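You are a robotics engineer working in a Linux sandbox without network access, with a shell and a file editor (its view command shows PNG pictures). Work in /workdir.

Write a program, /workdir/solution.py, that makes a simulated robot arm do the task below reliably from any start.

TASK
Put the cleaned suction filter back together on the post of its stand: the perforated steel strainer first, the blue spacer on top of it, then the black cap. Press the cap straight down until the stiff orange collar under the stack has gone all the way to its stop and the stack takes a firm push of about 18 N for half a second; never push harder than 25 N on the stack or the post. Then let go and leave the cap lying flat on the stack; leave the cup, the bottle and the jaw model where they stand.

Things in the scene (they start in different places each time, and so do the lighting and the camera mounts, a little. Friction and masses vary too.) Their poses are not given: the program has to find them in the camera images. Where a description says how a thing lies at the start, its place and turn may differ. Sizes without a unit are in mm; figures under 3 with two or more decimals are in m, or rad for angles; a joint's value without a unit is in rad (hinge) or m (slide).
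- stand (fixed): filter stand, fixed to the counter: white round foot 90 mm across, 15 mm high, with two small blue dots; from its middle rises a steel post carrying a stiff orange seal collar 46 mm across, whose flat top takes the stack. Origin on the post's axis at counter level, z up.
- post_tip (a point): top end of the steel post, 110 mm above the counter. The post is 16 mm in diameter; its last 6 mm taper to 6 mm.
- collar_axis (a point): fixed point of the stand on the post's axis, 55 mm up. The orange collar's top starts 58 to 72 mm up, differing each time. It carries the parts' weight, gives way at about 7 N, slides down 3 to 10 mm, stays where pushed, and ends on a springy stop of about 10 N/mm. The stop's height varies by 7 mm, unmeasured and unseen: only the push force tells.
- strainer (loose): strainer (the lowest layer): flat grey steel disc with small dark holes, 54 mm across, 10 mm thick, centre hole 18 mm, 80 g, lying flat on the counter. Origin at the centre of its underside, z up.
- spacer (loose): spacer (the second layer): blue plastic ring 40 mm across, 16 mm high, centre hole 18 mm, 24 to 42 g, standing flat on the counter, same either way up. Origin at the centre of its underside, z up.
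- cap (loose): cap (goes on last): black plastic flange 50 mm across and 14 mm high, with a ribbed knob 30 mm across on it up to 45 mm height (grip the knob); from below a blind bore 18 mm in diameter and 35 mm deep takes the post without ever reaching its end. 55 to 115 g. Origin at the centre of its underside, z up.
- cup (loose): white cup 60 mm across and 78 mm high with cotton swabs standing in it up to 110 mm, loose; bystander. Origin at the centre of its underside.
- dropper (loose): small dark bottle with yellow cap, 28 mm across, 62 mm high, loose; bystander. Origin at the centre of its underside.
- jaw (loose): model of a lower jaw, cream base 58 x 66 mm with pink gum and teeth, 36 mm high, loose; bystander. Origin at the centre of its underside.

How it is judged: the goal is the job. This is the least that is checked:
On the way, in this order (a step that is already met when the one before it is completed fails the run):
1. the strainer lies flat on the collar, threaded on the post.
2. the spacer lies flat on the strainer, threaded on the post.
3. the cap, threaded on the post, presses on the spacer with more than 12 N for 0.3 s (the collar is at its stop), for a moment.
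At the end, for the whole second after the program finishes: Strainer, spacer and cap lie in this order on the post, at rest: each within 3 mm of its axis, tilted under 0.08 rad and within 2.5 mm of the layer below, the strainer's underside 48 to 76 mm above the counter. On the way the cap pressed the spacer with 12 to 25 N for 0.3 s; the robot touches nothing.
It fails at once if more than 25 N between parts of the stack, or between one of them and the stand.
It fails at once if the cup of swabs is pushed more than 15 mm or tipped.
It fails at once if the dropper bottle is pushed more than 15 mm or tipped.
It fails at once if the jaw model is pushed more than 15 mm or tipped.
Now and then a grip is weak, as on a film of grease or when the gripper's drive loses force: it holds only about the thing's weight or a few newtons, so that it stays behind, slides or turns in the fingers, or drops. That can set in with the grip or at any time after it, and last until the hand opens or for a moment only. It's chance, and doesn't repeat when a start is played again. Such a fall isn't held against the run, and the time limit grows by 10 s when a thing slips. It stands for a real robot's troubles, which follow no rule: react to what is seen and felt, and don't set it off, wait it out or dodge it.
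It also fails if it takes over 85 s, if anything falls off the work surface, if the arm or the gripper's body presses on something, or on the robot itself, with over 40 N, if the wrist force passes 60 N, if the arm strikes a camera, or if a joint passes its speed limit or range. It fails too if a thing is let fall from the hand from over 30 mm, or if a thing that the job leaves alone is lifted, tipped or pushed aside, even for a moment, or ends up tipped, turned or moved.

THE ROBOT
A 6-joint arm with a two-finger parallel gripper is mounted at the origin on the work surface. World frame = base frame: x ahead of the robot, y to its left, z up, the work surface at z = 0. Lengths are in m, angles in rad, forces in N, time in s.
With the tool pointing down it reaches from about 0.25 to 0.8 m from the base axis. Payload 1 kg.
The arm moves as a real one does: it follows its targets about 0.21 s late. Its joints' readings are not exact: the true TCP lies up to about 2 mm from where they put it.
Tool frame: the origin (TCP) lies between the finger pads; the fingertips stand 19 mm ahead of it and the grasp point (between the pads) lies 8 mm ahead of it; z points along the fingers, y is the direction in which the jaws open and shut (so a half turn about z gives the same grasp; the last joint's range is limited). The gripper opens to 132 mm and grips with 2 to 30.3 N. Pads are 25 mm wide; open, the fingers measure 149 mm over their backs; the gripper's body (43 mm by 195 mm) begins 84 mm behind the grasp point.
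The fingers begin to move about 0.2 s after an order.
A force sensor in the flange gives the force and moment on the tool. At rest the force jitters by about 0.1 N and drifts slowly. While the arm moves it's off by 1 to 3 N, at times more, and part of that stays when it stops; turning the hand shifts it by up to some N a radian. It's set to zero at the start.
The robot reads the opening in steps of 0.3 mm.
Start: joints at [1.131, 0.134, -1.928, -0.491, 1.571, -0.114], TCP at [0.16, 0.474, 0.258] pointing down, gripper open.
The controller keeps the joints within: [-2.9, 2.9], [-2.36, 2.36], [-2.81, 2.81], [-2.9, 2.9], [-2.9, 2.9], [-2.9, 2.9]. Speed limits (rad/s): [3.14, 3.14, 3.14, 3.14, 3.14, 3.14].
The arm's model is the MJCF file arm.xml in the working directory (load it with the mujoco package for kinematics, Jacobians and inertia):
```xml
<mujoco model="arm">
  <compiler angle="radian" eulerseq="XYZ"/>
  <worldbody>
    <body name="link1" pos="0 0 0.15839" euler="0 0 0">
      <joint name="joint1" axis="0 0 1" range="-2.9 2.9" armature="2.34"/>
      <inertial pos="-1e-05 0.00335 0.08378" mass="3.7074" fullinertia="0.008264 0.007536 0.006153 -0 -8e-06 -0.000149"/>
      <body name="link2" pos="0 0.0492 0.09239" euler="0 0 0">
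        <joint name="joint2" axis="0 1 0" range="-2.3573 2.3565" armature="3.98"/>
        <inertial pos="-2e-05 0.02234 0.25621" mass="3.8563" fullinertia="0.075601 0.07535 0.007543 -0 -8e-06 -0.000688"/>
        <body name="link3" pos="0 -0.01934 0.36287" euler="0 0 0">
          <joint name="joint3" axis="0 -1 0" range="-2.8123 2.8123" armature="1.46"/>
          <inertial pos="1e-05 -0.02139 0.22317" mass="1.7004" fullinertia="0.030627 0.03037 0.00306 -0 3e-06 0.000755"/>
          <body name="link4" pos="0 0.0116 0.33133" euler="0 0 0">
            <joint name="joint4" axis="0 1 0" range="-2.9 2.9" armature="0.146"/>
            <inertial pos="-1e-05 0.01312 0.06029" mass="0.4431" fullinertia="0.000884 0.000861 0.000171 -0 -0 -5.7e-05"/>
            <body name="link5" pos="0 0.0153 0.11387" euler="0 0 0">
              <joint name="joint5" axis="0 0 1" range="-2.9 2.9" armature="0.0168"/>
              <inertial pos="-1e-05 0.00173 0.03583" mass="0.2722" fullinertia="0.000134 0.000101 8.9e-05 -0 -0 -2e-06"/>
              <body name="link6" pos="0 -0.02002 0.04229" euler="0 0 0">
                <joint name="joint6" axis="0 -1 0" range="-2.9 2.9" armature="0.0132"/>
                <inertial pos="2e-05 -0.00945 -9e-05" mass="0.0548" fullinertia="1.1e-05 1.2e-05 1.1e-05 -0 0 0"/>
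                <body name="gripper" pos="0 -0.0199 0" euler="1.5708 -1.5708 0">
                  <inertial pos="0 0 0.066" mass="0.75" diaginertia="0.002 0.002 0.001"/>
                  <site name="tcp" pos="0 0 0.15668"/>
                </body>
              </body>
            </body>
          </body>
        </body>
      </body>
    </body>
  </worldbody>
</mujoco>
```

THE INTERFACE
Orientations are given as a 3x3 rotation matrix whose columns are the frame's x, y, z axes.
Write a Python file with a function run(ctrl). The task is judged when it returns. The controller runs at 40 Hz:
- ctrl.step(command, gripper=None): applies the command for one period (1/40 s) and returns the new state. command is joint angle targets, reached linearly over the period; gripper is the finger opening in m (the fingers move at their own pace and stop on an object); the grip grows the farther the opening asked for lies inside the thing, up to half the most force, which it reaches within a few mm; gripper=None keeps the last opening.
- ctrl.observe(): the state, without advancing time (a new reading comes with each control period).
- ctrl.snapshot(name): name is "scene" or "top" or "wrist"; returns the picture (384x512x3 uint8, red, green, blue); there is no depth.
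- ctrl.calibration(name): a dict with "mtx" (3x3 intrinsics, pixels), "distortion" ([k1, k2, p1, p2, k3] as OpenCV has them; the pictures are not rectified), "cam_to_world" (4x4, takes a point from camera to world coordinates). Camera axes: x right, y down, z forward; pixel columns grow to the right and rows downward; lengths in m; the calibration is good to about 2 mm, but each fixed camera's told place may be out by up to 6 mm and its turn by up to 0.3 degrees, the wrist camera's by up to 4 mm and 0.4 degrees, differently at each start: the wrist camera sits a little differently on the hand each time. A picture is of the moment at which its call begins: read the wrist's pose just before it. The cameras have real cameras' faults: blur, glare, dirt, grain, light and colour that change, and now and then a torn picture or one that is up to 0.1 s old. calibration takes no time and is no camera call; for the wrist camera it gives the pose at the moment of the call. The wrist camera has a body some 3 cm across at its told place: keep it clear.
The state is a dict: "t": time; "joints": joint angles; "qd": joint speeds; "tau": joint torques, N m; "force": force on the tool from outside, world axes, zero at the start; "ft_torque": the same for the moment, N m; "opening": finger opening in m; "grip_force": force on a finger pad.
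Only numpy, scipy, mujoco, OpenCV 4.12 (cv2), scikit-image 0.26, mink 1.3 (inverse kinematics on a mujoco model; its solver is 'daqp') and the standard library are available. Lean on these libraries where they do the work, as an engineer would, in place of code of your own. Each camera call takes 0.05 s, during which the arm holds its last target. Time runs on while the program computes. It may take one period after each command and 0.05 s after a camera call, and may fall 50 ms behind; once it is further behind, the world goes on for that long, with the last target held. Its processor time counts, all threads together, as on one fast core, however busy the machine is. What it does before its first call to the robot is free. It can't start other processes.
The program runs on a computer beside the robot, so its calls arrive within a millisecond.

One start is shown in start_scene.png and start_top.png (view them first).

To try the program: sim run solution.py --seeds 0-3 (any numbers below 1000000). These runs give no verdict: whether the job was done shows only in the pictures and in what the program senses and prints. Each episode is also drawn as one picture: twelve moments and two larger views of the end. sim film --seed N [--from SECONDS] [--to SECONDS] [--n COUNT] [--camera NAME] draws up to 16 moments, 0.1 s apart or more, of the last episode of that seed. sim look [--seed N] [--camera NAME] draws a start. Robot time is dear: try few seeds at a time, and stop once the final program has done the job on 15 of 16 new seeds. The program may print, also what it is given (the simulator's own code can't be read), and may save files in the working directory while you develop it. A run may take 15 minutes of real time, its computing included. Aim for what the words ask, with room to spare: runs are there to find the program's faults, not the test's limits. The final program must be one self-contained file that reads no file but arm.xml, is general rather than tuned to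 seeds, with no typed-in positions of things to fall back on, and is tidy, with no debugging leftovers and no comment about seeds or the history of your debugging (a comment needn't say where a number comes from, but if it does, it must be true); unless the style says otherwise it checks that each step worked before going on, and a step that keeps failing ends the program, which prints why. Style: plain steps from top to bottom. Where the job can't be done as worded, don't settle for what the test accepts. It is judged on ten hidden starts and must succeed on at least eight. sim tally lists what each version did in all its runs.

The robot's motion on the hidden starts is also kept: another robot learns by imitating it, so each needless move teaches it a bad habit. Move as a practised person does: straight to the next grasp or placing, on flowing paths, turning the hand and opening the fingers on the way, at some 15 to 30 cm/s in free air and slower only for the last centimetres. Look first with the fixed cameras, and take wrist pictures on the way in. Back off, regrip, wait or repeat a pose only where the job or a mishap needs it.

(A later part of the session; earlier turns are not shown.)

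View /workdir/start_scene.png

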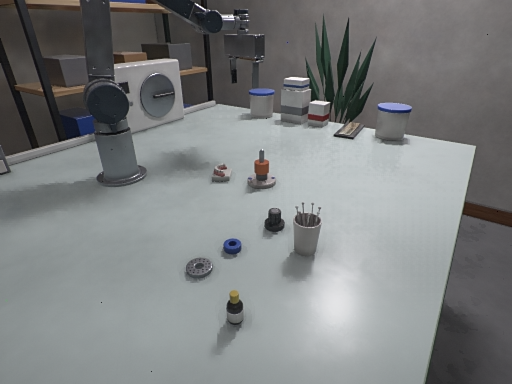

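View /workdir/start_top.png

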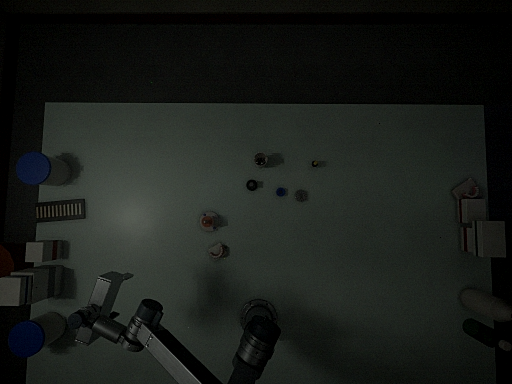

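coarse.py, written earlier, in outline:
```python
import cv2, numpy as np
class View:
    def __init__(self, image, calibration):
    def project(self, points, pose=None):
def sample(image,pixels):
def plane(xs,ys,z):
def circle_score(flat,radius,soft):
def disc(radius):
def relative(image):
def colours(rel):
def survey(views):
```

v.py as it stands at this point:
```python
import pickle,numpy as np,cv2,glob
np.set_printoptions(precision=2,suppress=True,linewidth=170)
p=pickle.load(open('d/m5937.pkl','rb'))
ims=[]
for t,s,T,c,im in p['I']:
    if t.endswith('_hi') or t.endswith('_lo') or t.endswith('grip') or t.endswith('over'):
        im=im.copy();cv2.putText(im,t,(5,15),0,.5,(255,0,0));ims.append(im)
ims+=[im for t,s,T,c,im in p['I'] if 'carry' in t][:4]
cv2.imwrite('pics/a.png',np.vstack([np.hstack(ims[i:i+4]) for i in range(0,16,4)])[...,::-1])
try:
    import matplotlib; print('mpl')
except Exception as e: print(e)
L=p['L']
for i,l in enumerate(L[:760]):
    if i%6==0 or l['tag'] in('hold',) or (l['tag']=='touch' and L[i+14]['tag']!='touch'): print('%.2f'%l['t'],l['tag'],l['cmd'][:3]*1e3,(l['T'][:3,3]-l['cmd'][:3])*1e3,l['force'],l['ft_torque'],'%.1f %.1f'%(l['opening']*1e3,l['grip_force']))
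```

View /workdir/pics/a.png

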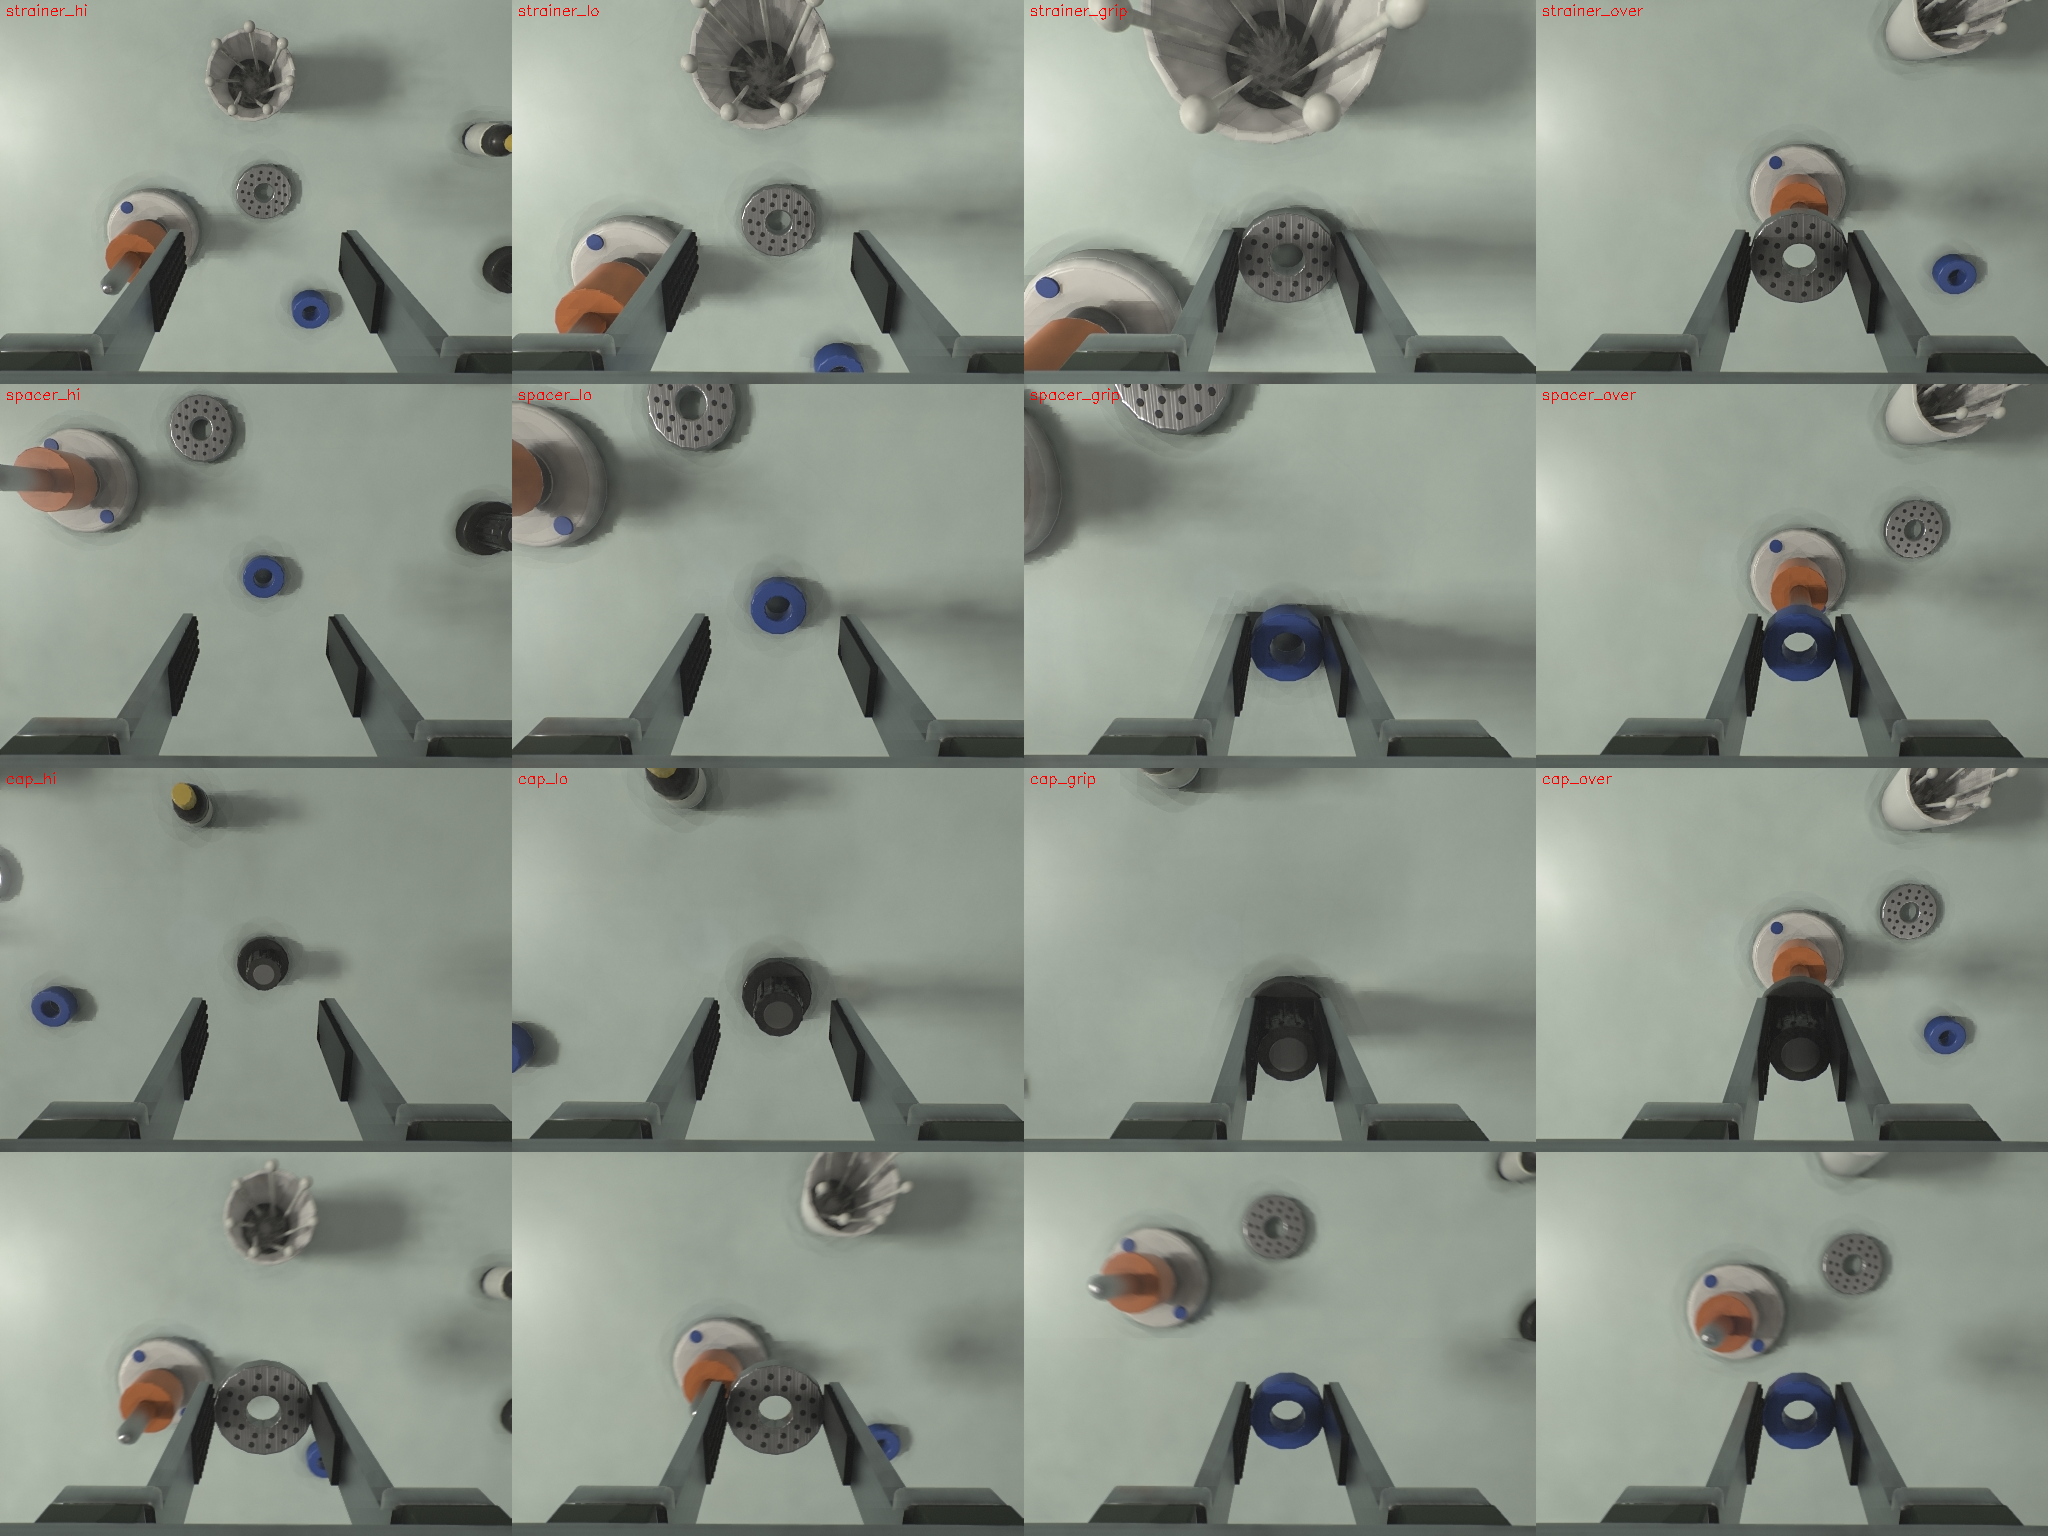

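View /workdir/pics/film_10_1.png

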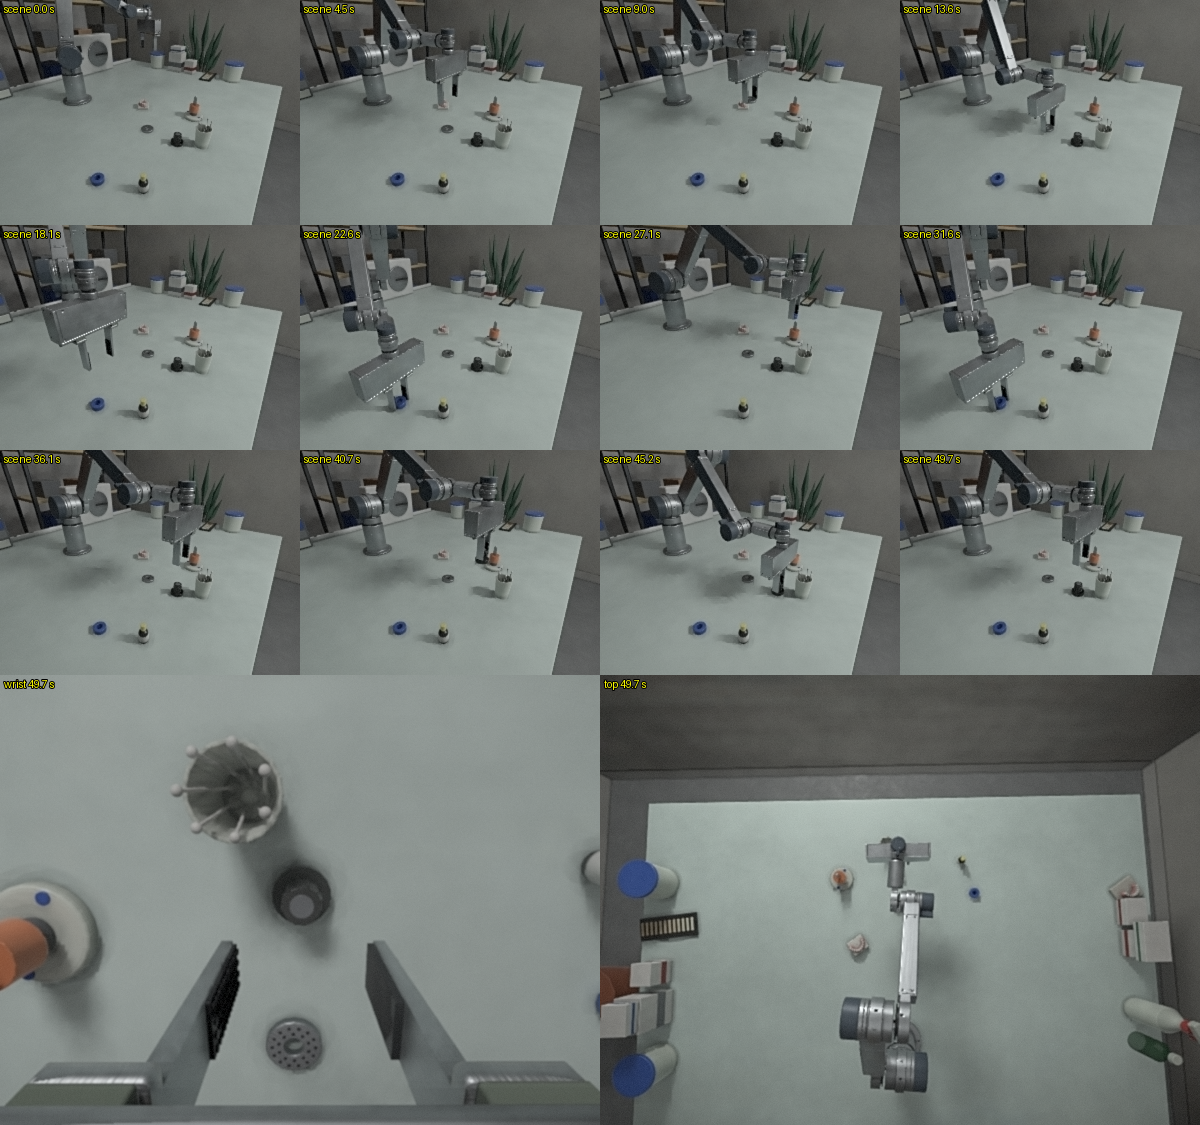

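```bash
cd /workdir; cat > fine.py <<'E'
from coarse import *
def rims(cylinders,holes,origin,eye,n=48):
    a=np.linspace(0,2*np.pi,n,endpoint=False); c,s,o=np.cos(a),np.sin(a),np.zeros(n)
    circles=[(r,z) for r,z0,z1 in cylinders for z in (z0,z1)]+list(holes)
    pts=np.vstack([np.c_[r*c,r*s,o+z] for r,z in circles]); tan=np.tile(np.c_[-s,c,o],(len(circles),1))
    ray=(eye-origin)/MM-pts; ray/=ray[:,2:]
    seen=np.ones(len(pts),bool)
    for r,z0,z1 in cylinders:
        for z in np.linspace(z0,z1,6):
            rise=z-pts[:,2]
            seen&=(rise<=0)|(np.linalg.norm(pts[:,:2]+ray[:,:2]*rise[:,None],axis=1)>r)
    return origin+pts*MM,tan,seen
def fit(view,model,start,spread,search):
    img=cv2.GaussianBlur(np.log(view.image+12),(0,0),.8)
    params=np.array(start,float); spread=np.array(spread)
    pts,tan,seen=model(params)
    px=view.project(pts); seen=seen&(px>3).all(1)&(px<[508,345]).all(1)
    if seen.sum()<20: return params,0,px[seen],np.zeros(seen.sum(),bool)
    pix=lambda p:view.project(model(p)[0][seen])
    px=px[seen]; t=view.project(pts[seen]+1e-4*tan[seen])-px; nrm=t[:,::-1]*[1,-1]/np.linalg.norm(t,axis=1,keepdims=True)
    def strength(px,reach):
        d=np.arange(-reach-.5,reach+.6,.5)
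        prof=sample(img,px[:,None]+d[None,:,None]*nrm[:,None])
        return d[1:-1],np.linalg.norm(prof[:,2:]-prof[:,:-2],axis=-1)
    d,e=strength(px,search); e=e/(e+.08)
    sh=np.mgrid[-search:search+1,-search:search+1].reshape(2,-1).T; sh=sh[np.linalg.norm(sh,axis=1)<=search]
    idx=np.rint((sh@nrm.T+search)*2).astype(int)
    shift=sh[e[np.arange(len(px)),idx].mean(1).argmax()]
    J=np.stack([((pix(params+s*.01)-px)*nrm).sum(1)/.01 for s in np.diag(spread)],1)
    params+=spread*np.linalg.solve(J.T@J+np.eye(len(params)),J.T@(nrm@shift))
    for reach in (4,3,2):
        px=pix(params); d,e=strength(px,reach)
        k=np.clip(e.argmax(1),1,len(d)-2); i=np.arange(len(px)); a,b,c=e[i,k-1],e[i,k],e[i,k+1]
        off=d[k]+.25*np.clip((c-a)/np.maximum(2*b-a-c,1e-6),-1,1)
        w0=(b>=a)*(b>=c)*b**2/(b**2+.06**2); step=np.zeros(len(params))
        for _ in range(4):
            w=w0/(1+((off-J@step)/(.3*reach))**2)
            step=np.linalg.solve((J.T*w)@J+np.eye(len(params)),(J.T*w)@off-(params-start)/spread)
        params+=step*spread
    good=np.abs(off-J@step)<1
    return params,np.mean(w0*good),pix(params),good&(w0>.4)
SH={'strainer':([(26.7,0,10)],[(9,10)]),'spacer':([(19.8,0,16)],[(9,16)]),'cap':([(24.8,0,14),(15,14,45)],[])}
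def fingers(w):
    P=[];T=[]
    for s in(-1,1):
        for a,b in (((-12.5,w/2,17),(-12.5,w/2,-25)),((-11,w/2,19),(11,w/2,19)),((12.5,w/2+8.5,15),(12.5,w/2+8.5,-35))):
            a=np.array(a)*[1,s,1];b=np.array(b)*[1,s,1]
            P.append(np.linspace(a,b,15));T.append(np.tile((b-a)/np.linalg.norm(b-a),(15,1)))
    return np.vstack(P)*MM,np.vstack(T)
def crop(im,px,good,t,R=64,Z=3):
    c=px.mean(0) if len(px) else np.array([256,192]); M=np.array([[Z,0,Z*(R-c[0])],[0,Z,Z*(R-c[1])]])
    o=cv2.warpAffine(im,M,(2*R*Z,2*R*Z),flags=cv2.INTER_CUBIC)
    for p,g in zip(px,good): cv2.circle(o,tuple(int(round(v)) for v in M@np.r_[p,1]),1,(0,255,0) if g else (255,0,0),-1)
    cv2.putText(o,t,(3,14),0,.5,(255,255,0)); return o
def sheet(ims,f,n=5):
    ims=ims+[ims[0]*0]*(-len(ims)%n); cv2.imwrite(f,np.vstack([np.hstack(ims[i:i+n]) for i in range(0,len(ims),n)])[...,::-1])
if __name__=='__main__':
    import pickle,glob,time
    np.set_printoptions(precision=2,suppress=True)
    ims=[]
    for f in sorted(glob.glob('d/m*.pkl')):
        p=pickle.load(open(f,'rb'))
        for t,s,T,c,im in p['I']:
            v=View(im,c); n=t.split('_')[0]; eye=v.pose[:3,3]
            if 'carry' not in t and 'over' not in t:
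                t0=time.process_time()
                r=fit(v,lambda q:rims(*SH[n],np.r_[q,0],eye),p['o'][n][0],[.01,.01],16); print(t,r[0]*1e3,'%.2f'%r[1],'%.3f'%(time.process_time()-t0))
                if t.endswith('lo') or t.endswith('grip'): ims.append(crop(im,r[2],r[3],t))
            else:
                r=fit(v,lambda q:rims([(45,0,15),(23,q[2]/MM-36,q[2]/MM)],[],np.r_[q[:2],0],eye),[*p['o']['stand'][0],.065],[.01,.01,.004],16); print('     ST',t,r[0]*1e3,'%.2f'%r[1])
                if n!='cap': ims.append(crop(im,r[2],r[3],t))
    sheet(ims,'pics/a.png',5)
    ims=[]
    for f in sorted(glob.glob('d/p*.pkl')):
        p=pickle.load(open(f,'rb')); v=View(p['wrist'][1][0],p['wrist'][0])
        v.pose=np.array([[ 0.0003,-0.9638,-0.2666,0.0723],[1,0.0003,0.0002,-0.0041],[-0.0002,-0.2666,0.9638,-0.137],[0,0,0,1]])
        P,T=fingers(131.7); r=fit(v,lambda q:(P+q,T,np.ones(len(P),bool)),[0,0,0],[.004]*3,12); print(r[0]*1e3,r[1])
        if len(ims)<6: ims+=[crop(p['wrist'][1][0],r[2][s],r[3][s],'',70,4) for s in (slice(0,45),slice(45,90))]
    sheet(ims,'pics/b.png',2)
E
python fine.py
```

View /workdir/pics/a.png

View /workdir/pics/b.png

```text
strainer_go_mv [630.59  -2.34] 0.53 0.017
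strainer_go_mv [630.94   2.47] 0.68 0.028
strainer_hi [631.18   3.19] 0.67 0.005
strainer_dn_mv [631.32   3.26] 0.67 0.003
strainer_lo [631.87   3.18] 0.59 0.003
strainer_at [632.95   2.5 ] 0.42 0.004
strainer_grip [633.41   6.01] 0.50 0.004
     ST strainer_carry_mv [587.52 113.6   60.53] 0.44
     ST strainer_carry_mv [586.69 112.33  61.81] 0.42
     ST strainer_over [586.02 112.56  59.  ] 0.53
spacer_go_mv [501.76 -48.43] 0.61 0.005
spacer_go_mv [501.82 -48.88] 0.50 0.004
spacer_hi [502.1  -49.16] 0.57 0.004
spacer_dn_mv [502.49 -49.  ] 0.49 0.004
spacer_lo [502.71 -48.96] 0.57 0.004
spacer_at [503.38 -48.86] 0.46 0.004
spacer_grip [502.9  -45.87] 0.47 0.004
     ST spacer_carry_mv [587.45 112.77  62.98] 0.29
     ST spacer_carry_mv [586.68 113.27  56.52] 0.51
     ST spacer_over [585.74 112.48  58.01] 0.55
cap_go_mv [ 549.21 -254.28] 0.34 0.005
cap_go_mv [ 550.75 -257.34] 0.31 0.005
cap_hi [ 550.67 -256.08] 0.57 0.005
cap_dn_mv [ 550.87 -258.05] 0.27 0.005
cap_lo [ 550.99 -256.67] 0.50 0.005
cap_at [ 552.33 -256.08] 0.31 0.005
cap_grip [ 552.02 -254.29] 0.25 0.005
     ST cap_carry_mv [589.14 114.32  60.97] 0.32
     ST cap_carry_mv [586.67 113.33  57.39] 0.49
     ST cap_over [585.75 112.54  58.48] 0.53
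strainer_go_mv [504.73  -5.24] 0.45 0.005
strainer_go_mv [507.6   -3.58] 0.71 0.004
strainer_hi [508.05  -3.13] 0.75 0.004
strainer_dn_mv [508.25  -3.16] 0.75 0.004
strainer_lo [508.58  -3.38] 0.64 0.004
strainer_at [509.18  -3.77] 0.46 0.004
strainer_grip [508.82   0.85] 0.45 0.004
     ST strainer_carry_mv [619.97 218.27  62.96] 0.32
     ST strainer_carry_mv [619.35 219.29  61.61] 0.44
     ST strainer_over [618.99 217.73  65.44] 0.56
spacer_go_mv [ 550.83 -305.46] 0.45 0.004
spacer_go_mv [ 552.02 -307.35] 0.51 0.004
spacer_hi [ 552.16 -307.35] 0.52 0.004
spacer_dn_mv [ 552.12 -307.62] 0.64 0.004
spacer_lo [ 552.2  -307.69] 0.59 0.004
spacer_at [ 552.84 -308.09] 0.54 0.004
spacer_grip [ 554.01 -301.22] 0.48 0.004
     ST spacer_carry_mv [622.28 217.86  61.66] 0.46
     ST spacer_carry_mv [618.25 219.89  59.06] 0.53
     ST spacer_over [618.7  217.71  63.63] 0.53
cap_go_mv [655.08 -10.95] 0.37 0.005
cap_go_mv [654.79  -9.98] 0.49 0.005
cap_hi [654.59  -9.81] 0.66 0.004
cap_dn_mv [654.9  -9.8] 0.64 0.005
cap_lo [655.08 -10.  ] 0.65 0.004
cap_at [655.25 -10.06] 0.55 0.005
cap_grip [655.22  -6.4 ] 0.51 0.004
     ST cap_carry_mv [620.36 217.4   65.03] 0.38
     ST cap_carry_mv [617.8  219.54  60.22] 0.44
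     ST cap_over [618.79 217.75  64.31] 0.52
[-3.36 -3.32  3.05] 0.5800287
[-2.73  2.02 -0.74] 0.55079967
[-1.08 -3.12 -3.14] 0.64028466
[-3.62  0.47 -1.79] 0.6118487
[ 1.07 -0.39  0.57] 0.58134377
[-3.59 -1.92  1.64] 0.6051069
[ 2.04  0.83 -0.68] 0.6087644
[ 0.12 -1.43 -3.31] 0.6013148
```

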